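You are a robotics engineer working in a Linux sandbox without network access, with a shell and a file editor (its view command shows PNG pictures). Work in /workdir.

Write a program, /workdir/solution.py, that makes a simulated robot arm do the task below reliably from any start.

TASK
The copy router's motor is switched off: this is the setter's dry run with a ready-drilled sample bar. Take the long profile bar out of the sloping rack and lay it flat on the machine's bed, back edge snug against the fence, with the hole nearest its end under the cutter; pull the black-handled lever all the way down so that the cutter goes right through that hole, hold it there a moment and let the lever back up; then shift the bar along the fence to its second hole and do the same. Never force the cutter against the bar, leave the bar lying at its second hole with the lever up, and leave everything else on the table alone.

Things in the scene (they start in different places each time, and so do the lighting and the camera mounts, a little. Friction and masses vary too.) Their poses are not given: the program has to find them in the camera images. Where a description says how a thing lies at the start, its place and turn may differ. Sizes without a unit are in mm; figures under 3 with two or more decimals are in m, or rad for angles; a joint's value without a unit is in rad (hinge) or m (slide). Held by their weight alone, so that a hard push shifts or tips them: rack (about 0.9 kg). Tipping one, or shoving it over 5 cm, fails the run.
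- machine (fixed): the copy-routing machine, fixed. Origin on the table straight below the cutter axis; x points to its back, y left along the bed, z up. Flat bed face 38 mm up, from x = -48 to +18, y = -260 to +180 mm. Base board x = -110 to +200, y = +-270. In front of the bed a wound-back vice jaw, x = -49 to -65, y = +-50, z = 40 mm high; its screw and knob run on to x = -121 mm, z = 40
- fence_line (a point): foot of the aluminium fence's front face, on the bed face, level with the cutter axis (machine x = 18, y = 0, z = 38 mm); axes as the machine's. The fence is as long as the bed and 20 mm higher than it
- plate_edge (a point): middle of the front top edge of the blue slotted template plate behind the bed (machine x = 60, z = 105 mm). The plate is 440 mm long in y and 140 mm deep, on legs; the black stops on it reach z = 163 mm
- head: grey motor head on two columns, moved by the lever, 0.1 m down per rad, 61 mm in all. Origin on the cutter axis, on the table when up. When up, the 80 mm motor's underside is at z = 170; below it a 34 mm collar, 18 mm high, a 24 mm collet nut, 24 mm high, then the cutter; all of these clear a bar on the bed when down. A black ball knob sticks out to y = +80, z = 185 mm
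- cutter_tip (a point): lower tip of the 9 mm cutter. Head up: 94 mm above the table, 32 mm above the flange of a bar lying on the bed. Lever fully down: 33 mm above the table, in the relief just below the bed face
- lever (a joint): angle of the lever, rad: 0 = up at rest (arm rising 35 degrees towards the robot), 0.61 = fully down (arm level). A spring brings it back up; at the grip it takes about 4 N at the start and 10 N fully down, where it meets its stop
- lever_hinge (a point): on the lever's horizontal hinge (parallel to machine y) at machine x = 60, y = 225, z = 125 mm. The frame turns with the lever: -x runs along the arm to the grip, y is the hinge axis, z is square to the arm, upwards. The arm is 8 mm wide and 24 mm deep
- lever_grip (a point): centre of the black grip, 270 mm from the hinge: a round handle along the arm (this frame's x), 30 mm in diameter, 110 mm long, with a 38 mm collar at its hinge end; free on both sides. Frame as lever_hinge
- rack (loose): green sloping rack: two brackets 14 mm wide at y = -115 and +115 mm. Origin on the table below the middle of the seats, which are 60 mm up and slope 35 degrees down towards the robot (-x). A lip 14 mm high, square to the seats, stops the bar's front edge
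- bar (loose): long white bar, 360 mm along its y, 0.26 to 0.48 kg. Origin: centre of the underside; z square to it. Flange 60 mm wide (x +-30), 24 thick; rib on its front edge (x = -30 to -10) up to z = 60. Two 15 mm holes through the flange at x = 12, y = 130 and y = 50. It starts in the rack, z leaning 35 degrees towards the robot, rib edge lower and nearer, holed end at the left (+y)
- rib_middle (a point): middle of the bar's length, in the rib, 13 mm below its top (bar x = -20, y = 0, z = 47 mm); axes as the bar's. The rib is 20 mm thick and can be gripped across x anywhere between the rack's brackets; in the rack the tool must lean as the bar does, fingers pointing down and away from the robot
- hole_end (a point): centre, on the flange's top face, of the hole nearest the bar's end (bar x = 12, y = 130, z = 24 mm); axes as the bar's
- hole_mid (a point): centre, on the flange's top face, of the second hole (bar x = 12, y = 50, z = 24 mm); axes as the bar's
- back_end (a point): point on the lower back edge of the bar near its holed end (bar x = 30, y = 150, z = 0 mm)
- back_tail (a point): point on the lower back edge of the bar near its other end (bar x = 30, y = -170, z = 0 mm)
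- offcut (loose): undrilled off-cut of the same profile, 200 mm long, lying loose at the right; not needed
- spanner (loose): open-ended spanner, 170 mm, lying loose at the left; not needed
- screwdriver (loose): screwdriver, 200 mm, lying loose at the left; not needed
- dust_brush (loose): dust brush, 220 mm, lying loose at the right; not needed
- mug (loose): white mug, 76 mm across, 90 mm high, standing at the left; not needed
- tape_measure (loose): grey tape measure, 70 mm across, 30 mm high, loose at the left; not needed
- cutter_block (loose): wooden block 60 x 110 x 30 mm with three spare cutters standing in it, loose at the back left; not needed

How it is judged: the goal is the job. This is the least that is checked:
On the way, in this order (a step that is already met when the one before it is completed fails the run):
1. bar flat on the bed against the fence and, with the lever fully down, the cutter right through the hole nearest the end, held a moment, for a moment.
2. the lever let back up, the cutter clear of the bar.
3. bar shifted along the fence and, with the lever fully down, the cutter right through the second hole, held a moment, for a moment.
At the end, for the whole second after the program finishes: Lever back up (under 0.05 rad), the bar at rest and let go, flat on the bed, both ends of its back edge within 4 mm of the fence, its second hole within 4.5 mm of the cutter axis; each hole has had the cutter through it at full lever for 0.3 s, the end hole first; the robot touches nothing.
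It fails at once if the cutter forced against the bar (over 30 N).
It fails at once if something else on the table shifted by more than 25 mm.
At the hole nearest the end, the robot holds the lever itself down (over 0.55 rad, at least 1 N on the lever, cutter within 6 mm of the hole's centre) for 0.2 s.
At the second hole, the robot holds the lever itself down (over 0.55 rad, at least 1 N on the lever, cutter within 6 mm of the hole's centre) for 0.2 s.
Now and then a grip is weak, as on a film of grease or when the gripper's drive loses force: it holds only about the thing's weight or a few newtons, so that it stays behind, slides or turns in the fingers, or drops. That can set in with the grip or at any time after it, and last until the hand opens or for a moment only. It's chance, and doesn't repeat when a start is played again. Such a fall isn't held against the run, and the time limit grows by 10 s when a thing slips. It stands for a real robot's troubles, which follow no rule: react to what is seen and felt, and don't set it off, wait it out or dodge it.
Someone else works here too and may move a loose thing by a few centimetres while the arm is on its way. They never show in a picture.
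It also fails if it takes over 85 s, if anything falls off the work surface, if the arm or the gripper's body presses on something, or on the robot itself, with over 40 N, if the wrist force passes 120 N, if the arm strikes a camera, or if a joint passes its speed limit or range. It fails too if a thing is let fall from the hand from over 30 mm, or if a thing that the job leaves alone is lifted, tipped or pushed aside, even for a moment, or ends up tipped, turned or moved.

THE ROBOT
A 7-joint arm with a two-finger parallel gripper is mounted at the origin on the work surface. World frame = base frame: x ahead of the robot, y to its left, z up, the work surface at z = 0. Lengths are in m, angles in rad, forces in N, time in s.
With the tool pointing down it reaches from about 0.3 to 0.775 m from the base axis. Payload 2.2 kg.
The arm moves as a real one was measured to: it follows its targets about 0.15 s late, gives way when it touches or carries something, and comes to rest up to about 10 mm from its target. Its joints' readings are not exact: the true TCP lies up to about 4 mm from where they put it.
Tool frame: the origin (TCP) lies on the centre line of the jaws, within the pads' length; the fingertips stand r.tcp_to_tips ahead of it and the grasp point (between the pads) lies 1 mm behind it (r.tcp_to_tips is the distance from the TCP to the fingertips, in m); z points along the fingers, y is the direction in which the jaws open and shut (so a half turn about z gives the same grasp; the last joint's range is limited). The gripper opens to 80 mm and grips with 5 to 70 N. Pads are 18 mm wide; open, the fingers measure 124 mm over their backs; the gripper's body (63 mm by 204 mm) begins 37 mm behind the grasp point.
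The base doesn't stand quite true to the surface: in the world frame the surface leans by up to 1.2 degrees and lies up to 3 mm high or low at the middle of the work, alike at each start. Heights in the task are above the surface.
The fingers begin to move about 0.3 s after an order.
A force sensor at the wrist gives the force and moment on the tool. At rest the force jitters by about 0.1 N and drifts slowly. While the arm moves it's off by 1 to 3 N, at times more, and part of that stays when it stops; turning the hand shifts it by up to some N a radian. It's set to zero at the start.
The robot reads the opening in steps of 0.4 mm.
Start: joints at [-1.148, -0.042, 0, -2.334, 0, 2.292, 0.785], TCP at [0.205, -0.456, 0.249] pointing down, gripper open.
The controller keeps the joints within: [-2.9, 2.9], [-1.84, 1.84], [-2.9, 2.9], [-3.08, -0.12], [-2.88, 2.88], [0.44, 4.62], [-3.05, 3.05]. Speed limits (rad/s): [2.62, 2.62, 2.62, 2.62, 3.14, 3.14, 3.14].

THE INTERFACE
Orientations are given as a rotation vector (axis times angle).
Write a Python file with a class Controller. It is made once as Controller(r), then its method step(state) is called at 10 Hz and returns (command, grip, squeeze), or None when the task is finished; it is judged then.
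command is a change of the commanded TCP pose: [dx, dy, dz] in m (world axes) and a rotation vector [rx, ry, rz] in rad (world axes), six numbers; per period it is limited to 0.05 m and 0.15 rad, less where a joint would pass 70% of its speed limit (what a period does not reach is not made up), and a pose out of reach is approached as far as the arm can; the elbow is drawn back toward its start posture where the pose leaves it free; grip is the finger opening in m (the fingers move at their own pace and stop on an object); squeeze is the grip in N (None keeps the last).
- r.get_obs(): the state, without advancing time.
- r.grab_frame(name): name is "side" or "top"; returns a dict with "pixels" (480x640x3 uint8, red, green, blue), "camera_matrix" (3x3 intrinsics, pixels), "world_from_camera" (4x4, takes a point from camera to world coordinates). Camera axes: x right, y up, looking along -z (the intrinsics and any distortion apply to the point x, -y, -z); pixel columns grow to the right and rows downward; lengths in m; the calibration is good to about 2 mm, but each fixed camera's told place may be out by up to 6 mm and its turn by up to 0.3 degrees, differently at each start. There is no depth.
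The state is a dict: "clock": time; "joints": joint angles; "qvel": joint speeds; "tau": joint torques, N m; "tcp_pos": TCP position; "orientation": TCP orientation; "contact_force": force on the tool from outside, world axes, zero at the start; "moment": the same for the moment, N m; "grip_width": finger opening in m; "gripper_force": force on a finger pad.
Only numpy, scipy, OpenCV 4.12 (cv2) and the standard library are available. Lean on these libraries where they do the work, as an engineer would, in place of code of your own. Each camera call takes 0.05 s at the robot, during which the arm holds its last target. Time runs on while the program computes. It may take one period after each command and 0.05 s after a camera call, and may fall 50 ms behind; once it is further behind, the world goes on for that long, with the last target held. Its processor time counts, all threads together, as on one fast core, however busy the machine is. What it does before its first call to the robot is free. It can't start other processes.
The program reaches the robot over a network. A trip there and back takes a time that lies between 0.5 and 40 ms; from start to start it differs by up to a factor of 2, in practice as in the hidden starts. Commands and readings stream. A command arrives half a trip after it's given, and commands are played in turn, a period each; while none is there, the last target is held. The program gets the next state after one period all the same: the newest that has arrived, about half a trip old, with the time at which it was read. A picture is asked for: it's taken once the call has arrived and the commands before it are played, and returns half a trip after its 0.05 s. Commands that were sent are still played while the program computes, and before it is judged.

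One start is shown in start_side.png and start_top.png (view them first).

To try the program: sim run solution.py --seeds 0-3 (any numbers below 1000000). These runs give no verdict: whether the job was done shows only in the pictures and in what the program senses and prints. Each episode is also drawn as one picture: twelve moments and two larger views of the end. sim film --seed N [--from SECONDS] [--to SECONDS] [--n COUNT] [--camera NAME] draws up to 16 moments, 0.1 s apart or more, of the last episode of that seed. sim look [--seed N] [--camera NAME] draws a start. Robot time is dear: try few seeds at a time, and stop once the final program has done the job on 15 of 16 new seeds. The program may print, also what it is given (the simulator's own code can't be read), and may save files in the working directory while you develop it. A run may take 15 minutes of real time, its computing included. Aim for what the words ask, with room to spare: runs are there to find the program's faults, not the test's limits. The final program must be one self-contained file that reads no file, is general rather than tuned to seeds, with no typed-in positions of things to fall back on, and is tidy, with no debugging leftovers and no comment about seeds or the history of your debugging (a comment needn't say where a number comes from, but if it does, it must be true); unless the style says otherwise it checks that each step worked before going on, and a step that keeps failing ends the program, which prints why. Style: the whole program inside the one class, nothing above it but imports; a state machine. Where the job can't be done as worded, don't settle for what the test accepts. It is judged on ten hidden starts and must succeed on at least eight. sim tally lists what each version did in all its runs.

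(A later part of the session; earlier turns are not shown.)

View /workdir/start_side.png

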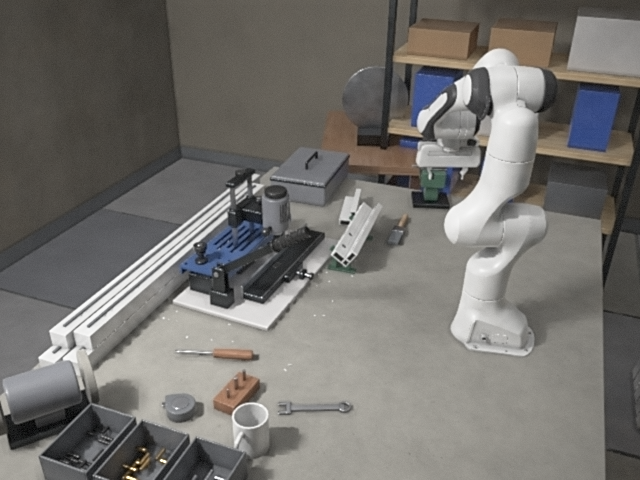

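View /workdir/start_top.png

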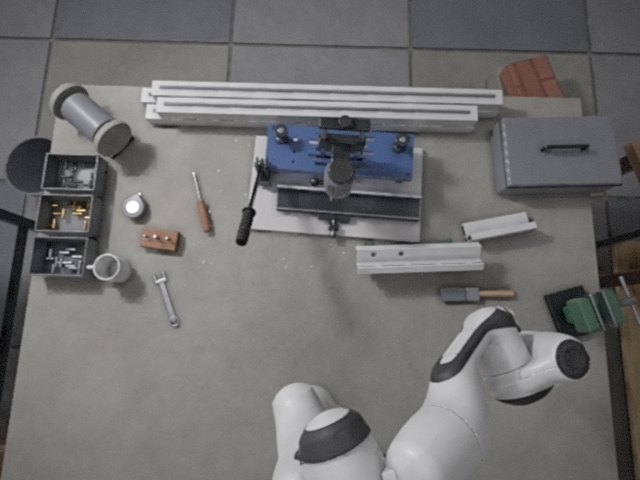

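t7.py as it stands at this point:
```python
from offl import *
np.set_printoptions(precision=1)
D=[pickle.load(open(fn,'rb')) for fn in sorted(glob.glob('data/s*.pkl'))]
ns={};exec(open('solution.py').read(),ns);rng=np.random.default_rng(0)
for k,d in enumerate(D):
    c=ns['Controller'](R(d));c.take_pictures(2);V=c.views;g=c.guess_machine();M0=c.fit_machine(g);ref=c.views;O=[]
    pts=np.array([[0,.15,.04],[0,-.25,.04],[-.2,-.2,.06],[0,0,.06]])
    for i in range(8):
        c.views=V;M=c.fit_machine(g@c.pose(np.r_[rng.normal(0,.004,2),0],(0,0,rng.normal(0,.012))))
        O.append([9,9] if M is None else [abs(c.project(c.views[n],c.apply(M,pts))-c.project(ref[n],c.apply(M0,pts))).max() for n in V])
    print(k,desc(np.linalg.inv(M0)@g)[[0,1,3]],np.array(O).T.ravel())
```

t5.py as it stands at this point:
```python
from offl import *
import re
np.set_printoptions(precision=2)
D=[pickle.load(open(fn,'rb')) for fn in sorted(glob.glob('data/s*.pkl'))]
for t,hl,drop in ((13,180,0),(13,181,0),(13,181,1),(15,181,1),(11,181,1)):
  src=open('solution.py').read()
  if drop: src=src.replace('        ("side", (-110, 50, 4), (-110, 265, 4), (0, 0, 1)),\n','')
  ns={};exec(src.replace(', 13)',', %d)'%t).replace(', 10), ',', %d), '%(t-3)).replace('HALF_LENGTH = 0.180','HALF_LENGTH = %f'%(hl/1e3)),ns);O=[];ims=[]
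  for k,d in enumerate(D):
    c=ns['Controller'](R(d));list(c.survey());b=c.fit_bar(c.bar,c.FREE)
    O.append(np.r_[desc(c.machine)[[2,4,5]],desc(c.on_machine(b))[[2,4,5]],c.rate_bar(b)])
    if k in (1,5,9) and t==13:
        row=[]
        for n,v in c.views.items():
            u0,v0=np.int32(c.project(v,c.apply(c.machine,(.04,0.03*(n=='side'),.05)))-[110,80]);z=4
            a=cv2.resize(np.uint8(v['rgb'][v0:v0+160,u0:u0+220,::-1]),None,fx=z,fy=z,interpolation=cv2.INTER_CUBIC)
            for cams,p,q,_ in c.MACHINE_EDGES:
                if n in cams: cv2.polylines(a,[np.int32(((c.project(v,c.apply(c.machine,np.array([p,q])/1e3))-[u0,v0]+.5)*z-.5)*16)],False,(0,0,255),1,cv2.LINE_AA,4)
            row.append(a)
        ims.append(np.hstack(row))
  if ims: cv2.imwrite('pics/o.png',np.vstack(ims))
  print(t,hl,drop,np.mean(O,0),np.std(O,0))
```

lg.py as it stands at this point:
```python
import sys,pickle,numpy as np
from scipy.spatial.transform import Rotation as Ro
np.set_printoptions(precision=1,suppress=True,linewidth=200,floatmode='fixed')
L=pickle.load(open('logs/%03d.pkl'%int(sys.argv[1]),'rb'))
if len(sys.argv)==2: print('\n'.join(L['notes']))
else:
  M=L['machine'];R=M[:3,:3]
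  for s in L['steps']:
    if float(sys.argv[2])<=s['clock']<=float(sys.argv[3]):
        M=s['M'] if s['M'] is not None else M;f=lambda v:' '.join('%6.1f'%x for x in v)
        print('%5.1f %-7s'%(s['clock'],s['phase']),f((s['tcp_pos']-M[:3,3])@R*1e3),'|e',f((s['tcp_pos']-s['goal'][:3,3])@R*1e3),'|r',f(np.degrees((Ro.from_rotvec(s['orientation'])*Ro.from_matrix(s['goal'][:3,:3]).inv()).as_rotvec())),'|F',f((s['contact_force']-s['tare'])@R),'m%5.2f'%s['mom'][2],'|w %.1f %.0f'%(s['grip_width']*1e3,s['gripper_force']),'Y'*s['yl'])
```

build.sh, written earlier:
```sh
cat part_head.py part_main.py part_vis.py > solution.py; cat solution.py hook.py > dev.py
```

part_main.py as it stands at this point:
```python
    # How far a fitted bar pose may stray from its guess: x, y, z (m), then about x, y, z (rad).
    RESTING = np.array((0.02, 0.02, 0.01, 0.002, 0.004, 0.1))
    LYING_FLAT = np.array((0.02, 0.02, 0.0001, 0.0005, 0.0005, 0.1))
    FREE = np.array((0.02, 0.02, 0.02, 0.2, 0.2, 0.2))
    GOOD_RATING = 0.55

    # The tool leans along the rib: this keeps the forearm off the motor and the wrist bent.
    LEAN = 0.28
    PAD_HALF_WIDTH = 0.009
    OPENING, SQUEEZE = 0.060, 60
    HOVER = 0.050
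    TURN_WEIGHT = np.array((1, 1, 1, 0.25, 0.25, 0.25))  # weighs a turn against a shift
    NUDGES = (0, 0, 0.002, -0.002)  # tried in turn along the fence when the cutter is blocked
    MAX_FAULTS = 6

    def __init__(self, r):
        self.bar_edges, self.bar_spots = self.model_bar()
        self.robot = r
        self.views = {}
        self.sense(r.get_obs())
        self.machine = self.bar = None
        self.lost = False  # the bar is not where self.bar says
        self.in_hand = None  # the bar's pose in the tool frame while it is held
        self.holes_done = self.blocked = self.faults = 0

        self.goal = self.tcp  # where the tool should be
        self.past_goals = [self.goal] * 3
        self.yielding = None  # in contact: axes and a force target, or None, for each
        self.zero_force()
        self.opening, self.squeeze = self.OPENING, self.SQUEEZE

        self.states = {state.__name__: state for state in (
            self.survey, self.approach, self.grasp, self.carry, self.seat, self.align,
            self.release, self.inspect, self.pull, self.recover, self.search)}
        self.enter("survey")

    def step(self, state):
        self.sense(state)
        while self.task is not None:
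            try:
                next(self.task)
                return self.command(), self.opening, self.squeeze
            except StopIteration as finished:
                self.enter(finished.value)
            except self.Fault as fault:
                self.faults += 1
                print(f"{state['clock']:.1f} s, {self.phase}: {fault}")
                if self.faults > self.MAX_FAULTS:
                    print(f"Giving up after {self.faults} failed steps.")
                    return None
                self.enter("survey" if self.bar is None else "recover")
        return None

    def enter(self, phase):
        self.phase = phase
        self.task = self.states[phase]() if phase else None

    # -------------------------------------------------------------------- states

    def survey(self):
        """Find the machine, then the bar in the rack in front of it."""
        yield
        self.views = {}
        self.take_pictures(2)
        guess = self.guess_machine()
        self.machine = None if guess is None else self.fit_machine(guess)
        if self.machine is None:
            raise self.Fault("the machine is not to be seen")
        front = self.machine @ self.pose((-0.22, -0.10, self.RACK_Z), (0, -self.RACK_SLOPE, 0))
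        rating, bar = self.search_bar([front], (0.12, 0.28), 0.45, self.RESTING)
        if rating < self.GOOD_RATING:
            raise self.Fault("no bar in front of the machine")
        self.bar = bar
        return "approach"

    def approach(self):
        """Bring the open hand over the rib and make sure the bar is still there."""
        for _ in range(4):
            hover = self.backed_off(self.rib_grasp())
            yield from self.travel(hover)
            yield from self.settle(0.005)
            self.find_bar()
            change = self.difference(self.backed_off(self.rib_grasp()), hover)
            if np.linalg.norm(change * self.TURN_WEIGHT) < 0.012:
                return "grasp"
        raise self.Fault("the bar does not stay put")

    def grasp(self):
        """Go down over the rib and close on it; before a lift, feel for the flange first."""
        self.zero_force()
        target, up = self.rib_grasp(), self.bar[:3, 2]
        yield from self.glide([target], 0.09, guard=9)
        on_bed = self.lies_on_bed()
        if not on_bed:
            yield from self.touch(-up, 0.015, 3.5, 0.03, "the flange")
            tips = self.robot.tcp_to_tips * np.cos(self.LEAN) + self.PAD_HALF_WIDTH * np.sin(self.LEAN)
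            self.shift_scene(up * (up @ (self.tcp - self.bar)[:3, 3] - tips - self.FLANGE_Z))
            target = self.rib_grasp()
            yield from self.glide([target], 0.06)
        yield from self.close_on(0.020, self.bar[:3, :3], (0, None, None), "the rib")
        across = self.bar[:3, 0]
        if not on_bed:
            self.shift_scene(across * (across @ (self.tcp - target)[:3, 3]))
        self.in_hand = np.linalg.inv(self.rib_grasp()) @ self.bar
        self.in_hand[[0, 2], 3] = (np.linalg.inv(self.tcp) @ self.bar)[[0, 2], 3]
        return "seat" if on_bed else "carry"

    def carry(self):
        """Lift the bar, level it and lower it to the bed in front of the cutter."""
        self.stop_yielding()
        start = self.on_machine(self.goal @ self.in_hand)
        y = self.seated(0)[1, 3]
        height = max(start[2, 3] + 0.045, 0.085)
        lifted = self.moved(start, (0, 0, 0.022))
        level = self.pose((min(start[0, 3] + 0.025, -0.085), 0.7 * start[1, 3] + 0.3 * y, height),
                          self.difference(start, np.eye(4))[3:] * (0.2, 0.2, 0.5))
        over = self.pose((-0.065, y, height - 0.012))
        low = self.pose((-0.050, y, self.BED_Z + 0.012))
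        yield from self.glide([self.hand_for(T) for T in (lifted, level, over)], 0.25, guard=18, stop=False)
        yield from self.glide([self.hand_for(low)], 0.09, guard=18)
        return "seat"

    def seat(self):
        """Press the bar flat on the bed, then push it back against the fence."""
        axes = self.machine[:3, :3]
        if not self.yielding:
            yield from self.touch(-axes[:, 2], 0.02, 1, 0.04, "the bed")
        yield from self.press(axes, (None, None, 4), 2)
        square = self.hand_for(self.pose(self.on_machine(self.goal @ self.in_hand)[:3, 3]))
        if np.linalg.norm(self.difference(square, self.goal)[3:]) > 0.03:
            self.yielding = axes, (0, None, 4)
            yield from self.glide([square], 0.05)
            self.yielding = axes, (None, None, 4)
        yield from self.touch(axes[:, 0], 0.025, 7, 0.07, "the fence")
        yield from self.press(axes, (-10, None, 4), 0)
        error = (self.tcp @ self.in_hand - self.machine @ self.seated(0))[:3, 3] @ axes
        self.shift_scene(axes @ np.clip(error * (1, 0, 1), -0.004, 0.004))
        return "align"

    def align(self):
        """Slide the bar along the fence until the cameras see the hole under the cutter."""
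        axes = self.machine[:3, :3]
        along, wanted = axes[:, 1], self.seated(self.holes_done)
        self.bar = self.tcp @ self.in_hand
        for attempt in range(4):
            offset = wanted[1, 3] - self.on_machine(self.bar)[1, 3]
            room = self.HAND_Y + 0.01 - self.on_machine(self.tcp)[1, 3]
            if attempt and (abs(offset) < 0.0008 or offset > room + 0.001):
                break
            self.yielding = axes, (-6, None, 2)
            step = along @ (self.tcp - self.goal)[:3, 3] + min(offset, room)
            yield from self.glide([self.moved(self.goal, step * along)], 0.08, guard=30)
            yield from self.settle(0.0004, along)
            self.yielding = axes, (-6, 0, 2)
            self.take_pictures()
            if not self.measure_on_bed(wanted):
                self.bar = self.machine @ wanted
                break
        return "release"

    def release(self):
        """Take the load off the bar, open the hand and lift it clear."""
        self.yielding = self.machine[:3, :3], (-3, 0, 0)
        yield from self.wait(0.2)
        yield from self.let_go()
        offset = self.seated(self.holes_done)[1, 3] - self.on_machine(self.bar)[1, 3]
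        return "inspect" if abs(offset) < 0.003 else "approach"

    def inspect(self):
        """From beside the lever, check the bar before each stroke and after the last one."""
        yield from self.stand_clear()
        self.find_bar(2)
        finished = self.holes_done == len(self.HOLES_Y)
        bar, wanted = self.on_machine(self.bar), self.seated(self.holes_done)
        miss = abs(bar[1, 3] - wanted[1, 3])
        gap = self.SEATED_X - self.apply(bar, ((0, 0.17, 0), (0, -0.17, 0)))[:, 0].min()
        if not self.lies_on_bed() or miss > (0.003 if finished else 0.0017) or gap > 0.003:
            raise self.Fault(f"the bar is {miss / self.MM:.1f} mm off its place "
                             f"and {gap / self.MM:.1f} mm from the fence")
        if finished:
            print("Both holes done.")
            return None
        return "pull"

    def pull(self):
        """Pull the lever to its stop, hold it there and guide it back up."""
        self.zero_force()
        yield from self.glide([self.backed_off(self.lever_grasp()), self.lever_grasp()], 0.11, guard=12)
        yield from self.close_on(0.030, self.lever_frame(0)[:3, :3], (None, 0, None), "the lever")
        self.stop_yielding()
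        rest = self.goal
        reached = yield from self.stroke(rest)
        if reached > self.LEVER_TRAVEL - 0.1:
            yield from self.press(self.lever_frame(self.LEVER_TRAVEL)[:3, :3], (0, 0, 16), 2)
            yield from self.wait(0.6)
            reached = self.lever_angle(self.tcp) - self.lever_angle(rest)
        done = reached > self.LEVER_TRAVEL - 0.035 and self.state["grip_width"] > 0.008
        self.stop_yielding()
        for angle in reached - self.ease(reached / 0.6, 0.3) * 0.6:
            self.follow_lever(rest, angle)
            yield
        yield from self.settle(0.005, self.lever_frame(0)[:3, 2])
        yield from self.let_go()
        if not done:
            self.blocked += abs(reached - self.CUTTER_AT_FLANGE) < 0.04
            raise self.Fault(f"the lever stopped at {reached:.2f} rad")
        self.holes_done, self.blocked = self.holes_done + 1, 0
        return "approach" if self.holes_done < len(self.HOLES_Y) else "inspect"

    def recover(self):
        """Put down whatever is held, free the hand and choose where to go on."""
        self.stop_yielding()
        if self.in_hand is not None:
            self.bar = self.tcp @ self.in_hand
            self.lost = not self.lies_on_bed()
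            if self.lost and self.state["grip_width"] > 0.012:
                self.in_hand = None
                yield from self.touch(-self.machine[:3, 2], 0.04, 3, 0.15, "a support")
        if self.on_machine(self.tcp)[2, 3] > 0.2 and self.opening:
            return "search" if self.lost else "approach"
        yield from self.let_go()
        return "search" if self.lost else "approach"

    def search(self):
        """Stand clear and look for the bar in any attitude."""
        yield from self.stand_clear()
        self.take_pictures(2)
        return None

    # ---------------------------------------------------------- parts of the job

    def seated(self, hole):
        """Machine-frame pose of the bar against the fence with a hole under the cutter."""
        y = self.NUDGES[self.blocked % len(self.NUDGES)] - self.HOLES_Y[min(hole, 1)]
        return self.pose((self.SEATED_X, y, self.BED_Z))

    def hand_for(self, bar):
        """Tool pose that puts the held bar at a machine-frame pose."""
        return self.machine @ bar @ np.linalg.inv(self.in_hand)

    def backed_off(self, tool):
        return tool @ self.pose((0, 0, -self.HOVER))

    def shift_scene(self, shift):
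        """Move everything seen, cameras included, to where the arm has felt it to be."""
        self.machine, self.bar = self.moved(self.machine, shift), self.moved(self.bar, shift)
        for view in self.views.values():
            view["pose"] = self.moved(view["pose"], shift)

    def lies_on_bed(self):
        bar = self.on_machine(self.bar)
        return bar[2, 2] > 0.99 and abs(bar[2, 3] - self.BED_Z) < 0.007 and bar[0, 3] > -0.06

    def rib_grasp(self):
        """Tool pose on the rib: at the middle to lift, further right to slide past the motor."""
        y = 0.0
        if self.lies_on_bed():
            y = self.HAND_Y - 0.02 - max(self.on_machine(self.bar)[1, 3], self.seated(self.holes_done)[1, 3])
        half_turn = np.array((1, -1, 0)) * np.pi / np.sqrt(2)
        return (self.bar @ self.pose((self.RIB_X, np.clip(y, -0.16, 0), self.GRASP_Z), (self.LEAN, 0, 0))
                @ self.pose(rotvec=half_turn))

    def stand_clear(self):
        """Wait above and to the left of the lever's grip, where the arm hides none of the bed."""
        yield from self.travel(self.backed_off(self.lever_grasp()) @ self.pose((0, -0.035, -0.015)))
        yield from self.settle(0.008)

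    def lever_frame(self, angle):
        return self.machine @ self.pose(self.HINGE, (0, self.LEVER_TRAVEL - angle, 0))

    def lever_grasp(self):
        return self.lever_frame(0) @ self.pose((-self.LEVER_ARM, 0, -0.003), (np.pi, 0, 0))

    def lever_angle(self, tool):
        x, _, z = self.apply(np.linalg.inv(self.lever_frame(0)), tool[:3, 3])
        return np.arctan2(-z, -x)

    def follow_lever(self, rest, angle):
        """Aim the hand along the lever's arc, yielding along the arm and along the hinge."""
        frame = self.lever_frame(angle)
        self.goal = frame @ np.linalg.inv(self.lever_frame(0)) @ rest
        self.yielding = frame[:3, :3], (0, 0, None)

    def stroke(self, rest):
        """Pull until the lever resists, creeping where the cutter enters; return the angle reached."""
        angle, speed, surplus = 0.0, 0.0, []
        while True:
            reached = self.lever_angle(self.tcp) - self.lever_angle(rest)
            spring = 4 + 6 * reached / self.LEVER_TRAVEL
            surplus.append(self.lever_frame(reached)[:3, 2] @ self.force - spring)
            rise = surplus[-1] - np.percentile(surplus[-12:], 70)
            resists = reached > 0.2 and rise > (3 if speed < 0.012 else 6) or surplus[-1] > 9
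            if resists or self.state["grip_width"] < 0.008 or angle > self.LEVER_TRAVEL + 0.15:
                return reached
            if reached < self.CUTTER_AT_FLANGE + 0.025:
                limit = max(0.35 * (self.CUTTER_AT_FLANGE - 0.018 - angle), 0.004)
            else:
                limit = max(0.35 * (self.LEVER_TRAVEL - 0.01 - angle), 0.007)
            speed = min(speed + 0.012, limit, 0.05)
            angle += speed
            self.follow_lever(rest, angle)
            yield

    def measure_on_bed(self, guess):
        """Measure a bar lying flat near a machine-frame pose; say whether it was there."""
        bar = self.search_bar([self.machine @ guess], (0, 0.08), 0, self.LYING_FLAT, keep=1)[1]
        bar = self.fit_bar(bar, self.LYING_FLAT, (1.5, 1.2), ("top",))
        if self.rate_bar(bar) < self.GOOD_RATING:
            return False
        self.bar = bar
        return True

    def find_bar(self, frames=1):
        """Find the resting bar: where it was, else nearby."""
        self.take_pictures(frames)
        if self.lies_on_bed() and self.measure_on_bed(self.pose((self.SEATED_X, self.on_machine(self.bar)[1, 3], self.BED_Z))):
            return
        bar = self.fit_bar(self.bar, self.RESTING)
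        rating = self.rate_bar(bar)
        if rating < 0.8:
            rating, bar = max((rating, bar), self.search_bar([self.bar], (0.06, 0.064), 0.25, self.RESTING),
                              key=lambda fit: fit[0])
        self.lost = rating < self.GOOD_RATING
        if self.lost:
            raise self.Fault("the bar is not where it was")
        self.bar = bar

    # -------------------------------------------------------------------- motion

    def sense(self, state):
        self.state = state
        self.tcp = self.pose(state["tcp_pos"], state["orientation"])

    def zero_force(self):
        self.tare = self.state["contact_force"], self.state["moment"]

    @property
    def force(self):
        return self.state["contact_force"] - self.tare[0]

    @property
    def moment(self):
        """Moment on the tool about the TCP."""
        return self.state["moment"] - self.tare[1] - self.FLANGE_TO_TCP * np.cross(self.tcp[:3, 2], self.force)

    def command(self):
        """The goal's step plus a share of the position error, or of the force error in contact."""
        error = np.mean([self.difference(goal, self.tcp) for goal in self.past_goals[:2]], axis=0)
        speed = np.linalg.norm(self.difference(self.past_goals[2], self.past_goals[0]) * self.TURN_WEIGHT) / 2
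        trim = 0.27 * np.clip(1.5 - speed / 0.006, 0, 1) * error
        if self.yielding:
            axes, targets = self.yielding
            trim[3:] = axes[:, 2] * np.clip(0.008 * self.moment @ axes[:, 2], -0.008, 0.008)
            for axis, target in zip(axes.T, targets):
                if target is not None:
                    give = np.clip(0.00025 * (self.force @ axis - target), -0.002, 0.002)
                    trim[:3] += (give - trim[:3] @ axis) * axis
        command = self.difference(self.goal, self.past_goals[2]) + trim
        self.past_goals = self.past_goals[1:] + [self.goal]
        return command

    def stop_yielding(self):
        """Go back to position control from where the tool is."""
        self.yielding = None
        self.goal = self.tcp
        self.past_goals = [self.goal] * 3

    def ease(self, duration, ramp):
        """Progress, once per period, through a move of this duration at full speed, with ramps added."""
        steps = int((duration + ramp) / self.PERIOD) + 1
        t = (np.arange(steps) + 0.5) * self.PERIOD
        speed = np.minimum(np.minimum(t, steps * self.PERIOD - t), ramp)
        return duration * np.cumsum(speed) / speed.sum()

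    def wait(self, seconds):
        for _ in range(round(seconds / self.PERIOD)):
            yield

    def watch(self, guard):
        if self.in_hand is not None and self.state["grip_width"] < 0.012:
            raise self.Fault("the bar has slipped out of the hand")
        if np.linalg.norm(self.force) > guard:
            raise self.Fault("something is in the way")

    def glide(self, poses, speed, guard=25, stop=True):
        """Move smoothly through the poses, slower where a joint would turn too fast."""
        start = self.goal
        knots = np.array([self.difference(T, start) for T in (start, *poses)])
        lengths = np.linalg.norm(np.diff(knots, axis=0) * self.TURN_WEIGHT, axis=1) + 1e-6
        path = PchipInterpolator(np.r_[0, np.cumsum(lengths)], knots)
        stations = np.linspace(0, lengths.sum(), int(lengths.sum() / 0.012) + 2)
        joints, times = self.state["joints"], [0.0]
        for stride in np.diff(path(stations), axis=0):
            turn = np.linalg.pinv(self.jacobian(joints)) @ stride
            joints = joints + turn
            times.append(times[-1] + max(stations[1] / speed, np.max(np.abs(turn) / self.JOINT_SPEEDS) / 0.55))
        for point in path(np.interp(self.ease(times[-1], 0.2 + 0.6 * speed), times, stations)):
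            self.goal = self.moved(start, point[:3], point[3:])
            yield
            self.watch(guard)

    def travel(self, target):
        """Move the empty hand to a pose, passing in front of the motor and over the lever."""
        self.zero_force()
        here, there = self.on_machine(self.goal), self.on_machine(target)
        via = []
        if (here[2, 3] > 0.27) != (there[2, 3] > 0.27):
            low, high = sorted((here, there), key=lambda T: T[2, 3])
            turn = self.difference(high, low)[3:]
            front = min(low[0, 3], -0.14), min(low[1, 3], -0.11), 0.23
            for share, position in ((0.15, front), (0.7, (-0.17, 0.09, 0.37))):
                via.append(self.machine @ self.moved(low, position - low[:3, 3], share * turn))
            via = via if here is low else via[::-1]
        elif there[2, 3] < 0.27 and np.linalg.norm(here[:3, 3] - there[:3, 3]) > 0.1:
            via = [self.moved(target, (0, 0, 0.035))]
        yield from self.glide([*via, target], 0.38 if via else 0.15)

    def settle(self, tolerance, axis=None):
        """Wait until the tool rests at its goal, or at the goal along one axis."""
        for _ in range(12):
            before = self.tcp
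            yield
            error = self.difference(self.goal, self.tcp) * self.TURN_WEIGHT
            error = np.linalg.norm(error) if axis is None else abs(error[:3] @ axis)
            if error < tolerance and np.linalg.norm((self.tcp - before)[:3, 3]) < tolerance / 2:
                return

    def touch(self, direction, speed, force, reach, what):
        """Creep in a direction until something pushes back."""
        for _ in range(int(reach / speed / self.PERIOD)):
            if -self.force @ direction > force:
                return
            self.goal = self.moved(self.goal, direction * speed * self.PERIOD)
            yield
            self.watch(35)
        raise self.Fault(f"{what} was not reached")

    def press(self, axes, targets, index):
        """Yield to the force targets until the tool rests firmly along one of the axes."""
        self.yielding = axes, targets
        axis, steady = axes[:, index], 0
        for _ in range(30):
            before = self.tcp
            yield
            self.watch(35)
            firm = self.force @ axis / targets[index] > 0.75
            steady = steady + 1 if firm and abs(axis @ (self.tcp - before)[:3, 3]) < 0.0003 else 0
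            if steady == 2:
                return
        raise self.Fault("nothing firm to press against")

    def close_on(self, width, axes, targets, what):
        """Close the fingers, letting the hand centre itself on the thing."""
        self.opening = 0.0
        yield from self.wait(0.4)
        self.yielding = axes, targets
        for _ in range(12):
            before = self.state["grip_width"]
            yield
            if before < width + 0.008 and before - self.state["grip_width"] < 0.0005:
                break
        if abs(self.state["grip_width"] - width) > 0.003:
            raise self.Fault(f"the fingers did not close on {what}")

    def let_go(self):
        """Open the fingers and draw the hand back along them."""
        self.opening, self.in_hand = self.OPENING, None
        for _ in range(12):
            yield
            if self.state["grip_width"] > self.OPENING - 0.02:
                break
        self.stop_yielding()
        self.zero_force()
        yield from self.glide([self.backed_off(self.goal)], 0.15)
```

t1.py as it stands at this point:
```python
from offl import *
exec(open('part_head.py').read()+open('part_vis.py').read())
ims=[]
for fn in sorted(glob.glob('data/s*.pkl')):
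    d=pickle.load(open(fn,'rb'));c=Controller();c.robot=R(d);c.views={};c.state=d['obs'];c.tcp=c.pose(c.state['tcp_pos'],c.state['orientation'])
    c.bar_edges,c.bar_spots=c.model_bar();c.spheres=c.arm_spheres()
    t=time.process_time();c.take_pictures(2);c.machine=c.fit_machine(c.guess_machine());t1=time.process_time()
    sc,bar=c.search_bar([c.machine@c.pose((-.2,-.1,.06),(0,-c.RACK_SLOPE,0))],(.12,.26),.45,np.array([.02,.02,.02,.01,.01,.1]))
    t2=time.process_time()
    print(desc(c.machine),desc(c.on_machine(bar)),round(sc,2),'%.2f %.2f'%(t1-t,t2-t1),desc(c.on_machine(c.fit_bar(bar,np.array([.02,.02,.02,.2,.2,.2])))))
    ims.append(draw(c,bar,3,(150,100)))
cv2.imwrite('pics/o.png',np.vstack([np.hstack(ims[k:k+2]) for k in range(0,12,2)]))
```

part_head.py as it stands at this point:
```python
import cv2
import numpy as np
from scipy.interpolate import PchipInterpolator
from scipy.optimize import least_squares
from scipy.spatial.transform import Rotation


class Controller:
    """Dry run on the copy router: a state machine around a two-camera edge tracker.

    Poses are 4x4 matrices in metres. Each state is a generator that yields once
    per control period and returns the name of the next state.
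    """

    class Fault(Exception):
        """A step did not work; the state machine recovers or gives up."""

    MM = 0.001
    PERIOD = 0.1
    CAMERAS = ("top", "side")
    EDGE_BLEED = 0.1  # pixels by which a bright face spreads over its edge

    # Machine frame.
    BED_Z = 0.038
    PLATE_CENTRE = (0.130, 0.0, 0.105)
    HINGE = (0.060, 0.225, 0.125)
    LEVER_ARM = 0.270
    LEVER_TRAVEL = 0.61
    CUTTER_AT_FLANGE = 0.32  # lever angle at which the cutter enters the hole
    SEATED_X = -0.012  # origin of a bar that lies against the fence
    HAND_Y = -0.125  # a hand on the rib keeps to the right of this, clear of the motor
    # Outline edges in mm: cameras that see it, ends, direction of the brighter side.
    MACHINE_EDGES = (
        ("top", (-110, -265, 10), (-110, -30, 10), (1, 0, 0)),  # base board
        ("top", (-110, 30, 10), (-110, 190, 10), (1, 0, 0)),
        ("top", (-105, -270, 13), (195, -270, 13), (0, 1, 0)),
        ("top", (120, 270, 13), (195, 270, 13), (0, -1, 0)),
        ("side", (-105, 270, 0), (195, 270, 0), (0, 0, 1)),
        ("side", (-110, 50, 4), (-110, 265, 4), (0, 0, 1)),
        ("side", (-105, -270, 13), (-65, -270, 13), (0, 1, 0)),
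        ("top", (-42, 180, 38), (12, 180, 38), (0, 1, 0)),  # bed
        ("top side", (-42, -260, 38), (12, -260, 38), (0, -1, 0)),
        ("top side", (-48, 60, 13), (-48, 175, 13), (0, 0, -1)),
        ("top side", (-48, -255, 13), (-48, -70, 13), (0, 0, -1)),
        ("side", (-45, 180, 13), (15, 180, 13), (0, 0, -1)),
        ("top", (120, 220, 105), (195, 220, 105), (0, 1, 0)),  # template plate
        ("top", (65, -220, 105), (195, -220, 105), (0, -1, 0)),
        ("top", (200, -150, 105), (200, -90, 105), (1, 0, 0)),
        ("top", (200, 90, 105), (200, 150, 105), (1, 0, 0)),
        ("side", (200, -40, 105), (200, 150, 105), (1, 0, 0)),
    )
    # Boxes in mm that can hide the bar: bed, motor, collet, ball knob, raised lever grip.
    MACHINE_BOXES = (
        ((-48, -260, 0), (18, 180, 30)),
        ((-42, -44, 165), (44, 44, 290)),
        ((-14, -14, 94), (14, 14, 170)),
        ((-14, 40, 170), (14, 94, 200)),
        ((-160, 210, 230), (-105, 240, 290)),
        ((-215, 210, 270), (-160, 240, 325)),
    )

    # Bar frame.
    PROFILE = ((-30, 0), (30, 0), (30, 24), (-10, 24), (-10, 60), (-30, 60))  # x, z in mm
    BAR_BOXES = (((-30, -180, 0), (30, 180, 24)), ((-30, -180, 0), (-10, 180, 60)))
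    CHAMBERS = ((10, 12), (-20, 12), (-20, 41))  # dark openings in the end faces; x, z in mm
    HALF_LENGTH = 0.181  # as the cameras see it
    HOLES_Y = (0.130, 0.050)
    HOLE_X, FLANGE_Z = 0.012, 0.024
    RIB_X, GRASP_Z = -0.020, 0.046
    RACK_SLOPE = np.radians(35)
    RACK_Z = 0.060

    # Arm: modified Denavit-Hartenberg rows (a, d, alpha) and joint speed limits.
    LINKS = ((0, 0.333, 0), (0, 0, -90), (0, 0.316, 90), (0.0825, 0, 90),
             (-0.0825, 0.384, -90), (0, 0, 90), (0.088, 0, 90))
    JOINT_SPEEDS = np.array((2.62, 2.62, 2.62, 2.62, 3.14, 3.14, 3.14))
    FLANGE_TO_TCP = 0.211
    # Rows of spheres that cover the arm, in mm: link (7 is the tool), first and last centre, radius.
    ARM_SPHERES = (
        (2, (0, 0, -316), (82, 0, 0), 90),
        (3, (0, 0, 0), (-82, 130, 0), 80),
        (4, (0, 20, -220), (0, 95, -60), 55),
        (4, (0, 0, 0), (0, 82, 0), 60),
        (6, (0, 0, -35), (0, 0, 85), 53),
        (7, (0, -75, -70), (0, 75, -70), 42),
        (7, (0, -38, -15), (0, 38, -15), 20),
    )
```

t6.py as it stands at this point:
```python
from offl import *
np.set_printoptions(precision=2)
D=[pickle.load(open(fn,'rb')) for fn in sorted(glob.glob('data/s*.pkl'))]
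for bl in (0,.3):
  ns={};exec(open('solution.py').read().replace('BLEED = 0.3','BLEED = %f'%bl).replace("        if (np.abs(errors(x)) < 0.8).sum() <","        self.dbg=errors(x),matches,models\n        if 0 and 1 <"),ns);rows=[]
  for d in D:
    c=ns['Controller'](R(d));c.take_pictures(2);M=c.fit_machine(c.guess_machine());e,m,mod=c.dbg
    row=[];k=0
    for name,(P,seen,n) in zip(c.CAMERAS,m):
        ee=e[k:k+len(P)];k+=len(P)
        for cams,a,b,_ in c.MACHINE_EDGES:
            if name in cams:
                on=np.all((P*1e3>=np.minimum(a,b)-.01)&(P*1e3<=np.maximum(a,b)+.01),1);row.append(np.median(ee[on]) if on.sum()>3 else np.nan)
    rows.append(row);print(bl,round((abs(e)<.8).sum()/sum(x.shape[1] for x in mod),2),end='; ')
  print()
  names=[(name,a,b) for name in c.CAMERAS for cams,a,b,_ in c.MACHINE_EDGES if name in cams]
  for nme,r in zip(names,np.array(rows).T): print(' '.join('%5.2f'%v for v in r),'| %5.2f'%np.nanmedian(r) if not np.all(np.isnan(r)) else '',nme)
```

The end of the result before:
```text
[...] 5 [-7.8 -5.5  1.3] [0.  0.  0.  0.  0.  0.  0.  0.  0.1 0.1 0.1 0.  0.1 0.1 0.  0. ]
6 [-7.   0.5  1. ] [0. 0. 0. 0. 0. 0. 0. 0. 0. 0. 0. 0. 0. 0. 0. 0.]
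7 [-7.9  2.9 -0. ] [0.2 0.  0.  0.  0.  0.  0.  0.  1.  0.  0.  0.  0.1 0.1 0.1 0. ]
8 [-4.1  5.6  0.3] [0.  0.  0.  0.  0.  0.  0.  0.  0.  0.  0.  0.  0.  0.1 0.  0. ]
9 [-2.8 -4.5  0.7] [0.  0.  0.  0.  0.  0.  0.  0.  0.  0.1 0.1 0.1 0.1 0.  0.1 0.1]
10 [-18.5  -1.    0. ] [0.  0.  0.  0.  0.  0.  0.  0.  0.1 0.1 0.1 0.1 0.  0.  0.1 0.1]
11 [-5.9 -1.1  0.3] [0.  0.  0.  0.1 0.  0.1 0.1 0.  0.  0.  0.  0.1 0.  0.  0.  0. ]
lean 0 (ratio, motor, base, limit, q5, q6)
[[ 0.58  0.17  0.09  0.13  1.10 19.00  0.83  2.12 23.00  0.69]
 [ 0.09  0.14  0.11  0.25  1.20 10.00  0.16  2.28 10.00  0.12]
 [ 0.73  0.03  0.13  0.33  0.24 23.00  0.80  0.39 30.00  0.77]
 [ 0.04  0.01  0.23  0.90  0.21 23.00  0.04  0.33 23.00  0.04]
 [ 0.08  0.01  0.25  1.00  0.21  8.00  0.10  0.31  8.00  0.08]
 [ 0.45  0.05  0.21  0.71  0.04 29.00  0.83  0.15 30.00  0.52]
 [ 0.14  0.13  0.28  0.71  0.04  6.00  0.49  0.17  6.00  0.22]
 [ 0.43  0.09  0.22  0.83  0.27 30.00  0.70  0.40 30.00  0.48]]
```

```bash
cd /workdir; python3 - <<'E'
s=open('part_main.py').read()
s=s.replace('''        yield from self.glide([self.hand_for(T) for T in (lifted, level, over)], 0.25, guard=18, stop=False)
        yield from self.glide([self.hand_for(low)], 0.09, guard=18)
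''','''        path = [self.hand_for(T) for T in (lifted, level, over, low)]
        yield from self.glide(path, (0.12, 0.25, 0.15, 0.07), guard=18)
''').replace(", guard=25, stop=True):",", guard=25):")
s=s.replace('''"""Move smoothly through the poses, slower where a joint would turn too fast."""''','''"""Move smoothly through the poses at one speed, or one for each; slower where a joint needs it."""''')
s=s.replace('''        joints, times = self.state["joints"], [0.0]
        for stride in np.diff(path(stations), axis=0):''','''        speeds = np.interp(stations[1:], np.cumsum(lengths), np.broadcast_to(speed, len(poses)))
        joints, times = self.state["joints"], [0.0]
        for stride, fastest in zip(np.diff(path(stations), axis=0), speeds):''').replace("max(stations[1] / speed,","max(stations[1] / fastest,").replace("0.2 + 0.6 * speed)","0.2 + 0.6 * speeds[0])")
open('part_main.py','w').write(s)
s=open('part_head.py').read()
s=s.replace('''        ("top", (120, 220, 105)''','''        ("side", (38, 241, 13), (78, 241, 13), (0, 0, -1)),  # foot of the lever
        ("side", (125, 202, 13), (165, 202, 13), (0, 0, -1)),  # leg of the plate
        ("top", (120, 220, 105)''')
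open('part_head.py','w').write(s)
E
sh build.sh; sed -i "s/for bl in (0,.3)/for bl in (.1,)/" t6.py; python3 t6.py | grep side
```

```text
-0.35   nan -0.31 -0.24 -0.22 -0.80 -0.45 -1.18 -0.29 -0.73 -0.25 -0.19 | -0.31 ('side', (-105, 270, 0), (195, 270, 0))
-0.51 -1.55 -1.07 -1.10 -0.38 -0.40 -1.00 -0.23 -0.66 -0.55 -1.56 -0.87 | -0.77 ('side', (-110, 50, 4), (-110, 265, 4))
 0.33  0.09  0.23  0.38  0.25  0.46  0.12  0.26  0.11 -0.08  0.48  0.24 |  0.25 ('side', (-105, -270, 13), (-65, -270, 13))
 0.15  0.38  0.01  0.13  0.20  0.24  0.02  0.22 -0.11 -0.22  0.22  0.11 |  0.14 ('side', (-42, -260, 38), (12, -260, 38))
-0.39 -0.03 -0.03 -0.03 -0.82 -1.18  0.00  0.02 -0.14 -0.87 -0.04 -0.30 | -0.09 ('side', (-48, 60, 13), (-48, 175, 13))
 0.07  0.03  0.11  0.05 -0.12 -0.17  0.00 -0.09  0.07 -0.08  0.03 -0.01 |  0.01 ('side', (-48, -255, 13), (-48, -70, 13))
 0.05  0.40 -0.01  0.07  0.02 -0.06  0.03  0.12  0.19  0.09  0.04  0.02 |  0.04 ('side', (-45, 180, 13), (15, 180, 13))
-0.75 -0.19 -0.61 -0.69 -1.03 -0.98 -0.72 -0.49 -0.76 -0.84 -0.91 -0.64 | -0.73 ('side', (38, 241, 13), (78, 241, 13))
-0.65 -0.11 -0.39 -0.36 -0.94 -1.15 -0.38 -0.28 -0.55 -0.87 -0.86 -0.67 | -0.60 ('side', (125, 202, 13), (165, 202, 13))
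 0.66  0.29  0.30  0.27 -0.47 -0.95  0.27  0.23  0.22  0.70 -0.62 -0.66 |  0.25 ('side', (200, -40, 105), (200, 150, 105))
```

```bash
cd /workdir; sed -i 's/, 241, 13/, 245, 13/g; s/, 202, 13/, 205, 13/g; s/(-110, 50, 4), (-110, 265, 4)/(-110, 50, 7), (-110, 265, 7)/' part_head.py; sh build.sh; python3 t7.py | cut -c1-120; sed -i 's/^for t,hl,drop in.*/for t,hl,drop in ((13,181,0),):/' t5.py; python3 t5.py; sim run dev.py --seeds 1-3; for i in 1 2 3; do python3 lg.py $i; done
```

```text
0 [-0.7  0.9  1. ] [0.  0.  0.  0.  0.  0.  0.  0.  0.  0.  0.  0.  0.1 0.  0.  0. ]
1 [-5.5 -2.4  0.7] [0.1 0.  0.  0.1 0.1 0.  0.  0.  0.1 0.  0.  0.1 0.1 0.  0.  0.1]
2 [-5.7  1.4  0.6] [0. 0. 0. 0. 0. 0. 0. 0. 0. 0. 0. 0. 0. 0. 0. 0.]
3 [-6.6  5.9 -0.3] [0.  0.  0.  0.  0.  0.  0.  0.  0.  0.1 0.  0.  0.  0.  0.  0. ]
4 [-8.5 -3.9  1.1] [0.  0.  0.  0.  0.1 0.  0.  0.  0.  0.  0.  0.1 0.  0.  0.  0. ]
5 [-6.9 -4.7  1.2] [0.  0.  0.  0.  0.  0.  0.  0.  0.  0.  0.1 0.  0.1 0.1 0.  0.1]
6 [-7.2  0.6  1. ] [0.  0.  0.  0.  0.  0.  0.  0.  0.  0.  0.  0.  0.1 0.  0.  0. ]
7 [-7.2  2.1 -0.1] [0. 0. 0. 0. 0. 0. 0. 0. 0. 0. 0. 0. 0. 0. 0. 0.]
8 [-4.1  5.6  0.3] [0.  0.  0.  0.  0.  0.  0.  0.  0.  0.1 0.  0.  0.  0.  0.1 0. ]
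9 [-2.  -4.3  0.6] [0.  0.  0.  0.  0.  0.  0.  0.  0.1 0.  0.  0.  0.1 0.  0.1 0. ]
10 [-19.2  -0.7   0.1] [0.  0.  0.  0.  0.  0.  0.  0.  0.1 0.1 0.1 0.  0.  0.1 0.  0. ]
11 [-6.  -1.   0.2] [0.  0.  0.  0.  0.1 0.  0.  0.  0.  0.  0.  0.  0.  0.  0.  0.1]
13 181 0 [ -4.43   0.09   0.63  57.72  -0.42 -33.94   0.9 ] [2.19 0.12 0.14 1.02 0.17 0.51 0.06]
seed 1: ran (54.93 s, 0.81 s of it while the program computed)
  peaks (forces smoothed over 0.04 s; joint_speed as a share of its limit): {'wrist_N': 21.38, 'joint_speed': 0.55}
  printed:
    logs/002.pkl
    Both holes done.
seed 2: ran (56.33 s, 0.71 s of it while the program computed)
  peaks (forces smoothed over 0.04 s; joint_speed as a share of its limit): {'wrist_N': 20.9, 'joint_speed': 0.53}
  printed:
    logs/001.pkl
    Both holes done.
seed 3: stopped at 85.00 s: out of time (85.0 s, 0.92 s of it while the program computed)
  peaks (forces smoothed over 0.04 s; joint_speed as a share of its limit): {'wrist_N': 21.74, 'joint_speed': 0.53}
  printed:
    logs/003.pkl
    21.8 s, inspect: the bar is 1.8 mm off its place and 1.2 mm from the fence
    33.9 s, inspect: the bar is 1.7 mm off its place and 1.8 mm from the fence
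seed 1 drawn, picture: /workdir/pics/film_17_1.png
seed 2 drawn, picture: /workdir/pics/film_17_2.png
seed 3 drawn, picture: /workdir/pics/film_17_3.png
3 run
0.0 survey: enter
0.3 survey: pic 0
0.3 survey:    rate 0.89  -167.4 -166.6 57.0 -2.3 -0.4 -35.0
0.3 survey:    rate 0.75  -169.1 -166.1 60.0 -1.4 0.9 -35.0
0.3 survey:    rate 0.77  -167.3 -166.4 56.7 -3.0 -1.8 -34.9
0.3 approach: enter
3.0 approach: pic 1
3.0 approach:    rate 0.86  -167.4 -166.8 56.5 -2.3 -0.4 -34.9
3.0 grasp: enter
4.1 grasp: shift [-5.3  0.5  7.8]
5.5 grasp: shift [-2.8  0.2 -1.9]
5.5 carry: enter
7.8 seat: enter
11.2 seat: shift [-2.2  0.1 -4. ]
11.2 align: enter
12.8 align: pic 2
12.8 align:    rate 0.85  -13.5 -128.6 38.0 0.4 -0.0 0.0
12.8 align:    rate 0.83  -12.6 -129.0 38.0 0.3 -0.0 0.0
14.4 align: pic 3
14.4 align:    rate 0.89  -13.7 -127.6 38.0 0.3 -0.0 -0.0
14.4 align:    rate 0.85  -12.7 -128.2 38.0 0.1 -0.0 -0.0
16.1 align: pic 4
16.1 align:    rate 0.89  -13.6 -129.1 38.0 0.5 -0.0 -0.0
16.1 align:    rate 0.83  -12.4 -129.5 38.0 0.3 -0.0 0.0
16.1 release: enter
17.7 inspect: enter
20.8 inspect: pic 5
20.8 inspect:    rate 0.86  -13.6 -129.3 38.0 0.4 -0.0 0.0
20.8 inspect:    rate 0.84  -13.5 -129.8 38.0 0.1 -0.0 0.0
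20.8 pull: enter
26.8 pull: stroke 0.6143412976618474
30.6 approach: enter
34.1 approach: pic 6
34.1 approach:    rate 0.86  -13.4 -129.3 38.0 0.4 -0.0 -0.0
34.1 approach:    rate 0.87  -13.8 -130.0 38.0 -0.2 -0.0 -0.0
34.1 grasp: enter
35.9 seat: enter
37.1 seat: shift [-1.   0.  -0.6]
37.1 align: enter
39.7 align: pic 7
39.7 align:    rate 0.85  -14.0 -49.3 38.0 0.1 -0.0 -0.0
39.7 align:    rate 0.82  -12.9 -49.7 38.0 0.3 -0.0 -0.0
39.7 release: enter
41.2 inspect: enter
44.2 inspect: pic 8
44.2 inspect:    rate 0.84  -13.9 -48.6 38.0 0.3 -0.0 -0.0
44.2 inspect:    rate 0.84  -13.3 -48.8 38.0 0.2 -0.0 0.0
44.2 pull: enter
50.2 pull: stroke 0.6156421114006867
54.0 inspect: enter
55.0 inspect: pic 9
55.0 inspect:    rate 0.85  -13.8 -48.6 38.0 0.2 -0.0 0.0
55.0 inspect:    rate 0.84  -13.4 -48.8 38.0 0.2 -0.0 0.0
55.0 None: enter
0.0 survey: enter
0.3 survey: pic 0
0.3 survey:    rate 0.91  -204.9 -210.6 59.2 -6.2 0.2 -35.0
0.3 survey:    rate 0.86  -205.3 -210.9 60.1 -6.9 -1.1 -34.9
0.3 survey:    rate 0.50  -196.9 -211.1 54.8 -3.8 0.6 -35.0
0.3 approach: enter
3.1 approach: pic 1
3.1 approach:    rate 0.89  -204.7 -211.2 56.6 -6.5 0.4 -34.9
3.1 grasp: enter
4.8 grasp: shift [-1.8  0.1  2.7]
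6.2 grasp: shift [ 2.  -0.1  1.3]
6.2 carry: enter
8.8 seat: enter
12.4 seat: shift [ 1.5  0.1 -2.2]
12.4 align: enter
12.9 align: pic 2
12.9 align:    rate 0.76  -12.3 -126.0 38.0 0.4 -0.0 0.0
12.9 align:    rate 0.75  -11.1 -126.6 38.0 0.0 -0.0 0.0
14.5 align: pic 3
14.5 align:    rate 0.72  -11.9 -128.9 38.0 0.7 -0.0 0.0
14.5 align:    rate 0.61  -8.4 -130.0 38.0 0.8 -0.0 0.0
14.5 release: enter
16.0 inspect: enter
19.1 inspect: pic 4
19.1 inspect:    rate 0.66  -13.8 -128.8 38.0 0.3 -0.0 -0.0
19.1 inspect:    rate 0.63  -13.2 -129.6 38.0 0.1 -0.0 -0.0
19.1 pull: enter
25.1 pull: stroke 0.6163843799757744
28.9 approach: enter
32.4 approach: pic 5
32.4 approach:    rate 0.32  -14.3 -182.2 38.0 0.0 -0.0 -0.0
32.4 approach:    rate 0.25  -14.8 -182.9 38.0 -0.7 -0.0 -0.0
32.4 approach:    rate 0.71  -12.6 -131.2 33.7 -0.0 -0.0 -0.0
32.4 approach:    rate 0.27  -13.5 -182.4 36.8 0.1 -0.0 0.0
32.4 approach:    rate 0.38  -20.1 -130.3 33.0 -9.3 0.0 0.0
32.4 approach:    rate 0.27  -4.0 -194.4 30.3 3.6 0.0 0.0
32.4 grasp: enter
34.4 seat: enter
35.6 seat: shift [ 1.4  0.1 -4. ]
35.6 align: enter
38.2 align: pic 6
38.2 align:    rate 0.67  -13.5 -48.7 38.0 0.1 -0.0 -0.0
38.2 align:    rate 0.63  -11.8 -49.4 38.0 0.1 -0.0 -0.0
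38.2 release: enter
39.7 inspect: enter
42.7 inspect: pic 7
42.7 inspect:    rate 0.71  -13.0 -47.6 38.0 0.6 -0.0 -0.0
42.7 inspect:    rate 0.68  -11.9 -48.4 38.0 0.4 -0.0 0.0
42.7 pull: enter
48.7 pull: stroke 0.6114678109170718
52.5 inspect: enter
53.5 inspect: pic 8
53.5 inspect:    rate 0.72  -13.0 -47.6 38.0 0.5 -0.0 -0.0
53.5 inspect:    rate 0.66  -11.9 -48.4 38.0 0.4 -0.0 0.0
53.5 None: enter
0.0 survey: enter
0.3 survey: pic 0
0.3 survey:    rate 0.93  -215.5 -101.5 56.3 0.4 -0.3 -35.0
0.3 survey:    rate 0.84  -214.4 -101.1 53.2 1.1 1.2 -34.9
0.3 survey:    rate 0.75  -214.7 -101.8 54.7 -0.4 -1.7 -34.9
0.3 approach: enter
2.9 approach: pic 1
2.9 approach:    rate 0.91  -215.4 -101.5 56.1 0.4 -0.3 -34.9
2.9 grasp: enter
4.6 grasp: shift [-2. -0.  3.]
6.0 grasp: shift [0.3 0.  0.2]
6.0 carry: enter
8.5 seat: enter
11.9 seat: shift [-2.4 -0.  -3.4]
11.9 align: enter
13.5 align: pic 2
13.5 align:    rate 0.81  -13.3 -130.5 38.0 0.4 -0.0 0.0
13.5 align:    rate 0.61  -10.4 -131.7 38.0 0.7 -0.0 0.0
14.2 align: pic 3
14.2 align:    rate 0.83  -13.9 -127.6 38.0 0.2 -0.0 -0.0
14.2 align:    rate 0.78  -11.5 -128.5 38.0 0.2 -0.0 0.0
15.9 align: pic 4
15.9 align:    rate 0.85  -13.7 -127.6 38.0 0.3 -0.0 -0.0
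15.9 align:    rate 0.80  -11.5 -128.5 38.0 0.3 -0.0 0.0
17.5 align: pic 5
17.5 align:    rate 0.85  -13.8 -127.8 38.0 0.2 -0.0 -0.0
17.5 align:    rate 0.77  -11.6 -128.5 38.0 0.2 -0.0 0.0
17.5 release: enter
19.0 inspect: enter
22.0 inspect: pic 6
22.0 inspect:    rate 0.87  -14.1 -127.9 38.0 0.0 -0.0 -0.0
22.0 inspect:    rate 0.86  -13.2 -128.2 38.0 0.0 -0.0 -0.0
22.0 recover: enter
22.0 approach: enter
25.2 approach: pic 7
25.2 approach:    rate 0.86  -14.4 -128.4 38.0 -0.3 -0.0 0.0
25.2 approach:    rate 0.65  -11.5 -128.9 38.0 0.1 -0.0 0.0
25.2 grasp: enter
27.0 seat: enter
28.0 seat: shift [ 0.7  0.  -0.1]
28.0 align: enter
29.6 align: pic 8
29.6 align:    rate 0.62  -8.0 -128.1 38.0 2.6 -0.0 0.0
29.6 align:    rate 0.53  -5.6 -129.0 38.0 2.6 -0.0 0.0
29.6 release: enter
31.1 inspect: enter
34.1 inspect: pic 9
34.1 inspect:    rate 0.87  -14.1 -128.1 38.0 0.1 -0.0 -0.0
34.1 inspect:    rate 0.86  -13.3 -128.3 38.0 0.2 -0.0 -0.0
34.1 recover: enter
34.1 approach: enter
37.5 approach: pic 10
37.5 approach:    rate 0.88  -14.3 -128.5 38.0 -0.3 -0.0 -0.0
37.5 approach:    rate 0.72  -11.8 -129.0 38.0 0.0 -0.0 0.0
37.5 grasp: enter
39.3 seat: enter
40.5 seat: shift [-0.1 -0.  -0.1]
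40.5 align: enter
42.1 align: pic 11
42.1 align:    rate 0.58  -7.0 -128.4 38.0 2.5 -0.0 0.0
42.1 align:    rate 0.51  -5.4 -129.0 38.0 2.6 -0.0 0.0
42.1 release: enter
43.6 inspect: enter
46.6 inspect: pic 12
46.6 inspect:    rate 0.86  -14.0 -128.3 38.0 0.1 -0.0 -0.0
46.6 inspect:    rate 0.86  -13.3 -128.5 38.0 0.1 -0.0 -0.0
46.6 pull: enter
52.6 pull: stroke 0.6146284160177266
56.4 approach: enter
59.9 approach: pic 13
59.9 approach:    rate 0.86  -14.5 -128.5 38.0 -0.2 -0.0 0.0
59.9 approach:    rate 0.83  -14.9 -128.8 38.0 -1.0 -0.0 0.0
59.9 grasp: enter
61.7 seat: enter
63.1 seat: shift [ 0.4  0.  -0.2]
63.1 align: enter
65.6 align: pic 14
65.6 align:    rate 0.87  -14.3 -48.6 38.0 -0.0 -0.0 -0.0
65.6 align:    rate 0.83  -12.0 -48.6 38.0 0.7 -0.0 -0.0
67.2 align: pic 15
67.2 align:    rate 0.88  -14.5 -48.6 38.0 -0.1 -0.0 -0.0
67.2 align:    rate 0.85  -13.4 -48.7 38.0 0.1 -0.0 -0.0
68.8 align: pic 16
68.8 align:    rate 0.89  -14.3 -48.5 38.0 -0.0 -0.0 -0.0
68.8 align:    rate 0.82  -12.1 -48.6 38.0 0.6 -0.0 -0.0
70.4 align: pic 17
70.4 align:    rate 0.89  -14.3 -48.8 38.0 -0.0 -0.0 -0.0
70.4 align:    rate 0.89  -14.0 -49.2 38.0 -0.2 -0.0 -0.0
70.4 release: enter
72.1 inspect: enter
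75.1 inspect: pic 18
75.1 inspect:    rate 0.91  -14.0 -49.0 38.0 0.1 -0.0 0.0
75.1 inspect:    rate 0.88  -13.5 -49.3 38.0 0.0 -0.0 0.0
75.1 pull: enter
81.1 pull: stroke 0.6134824236939611
```

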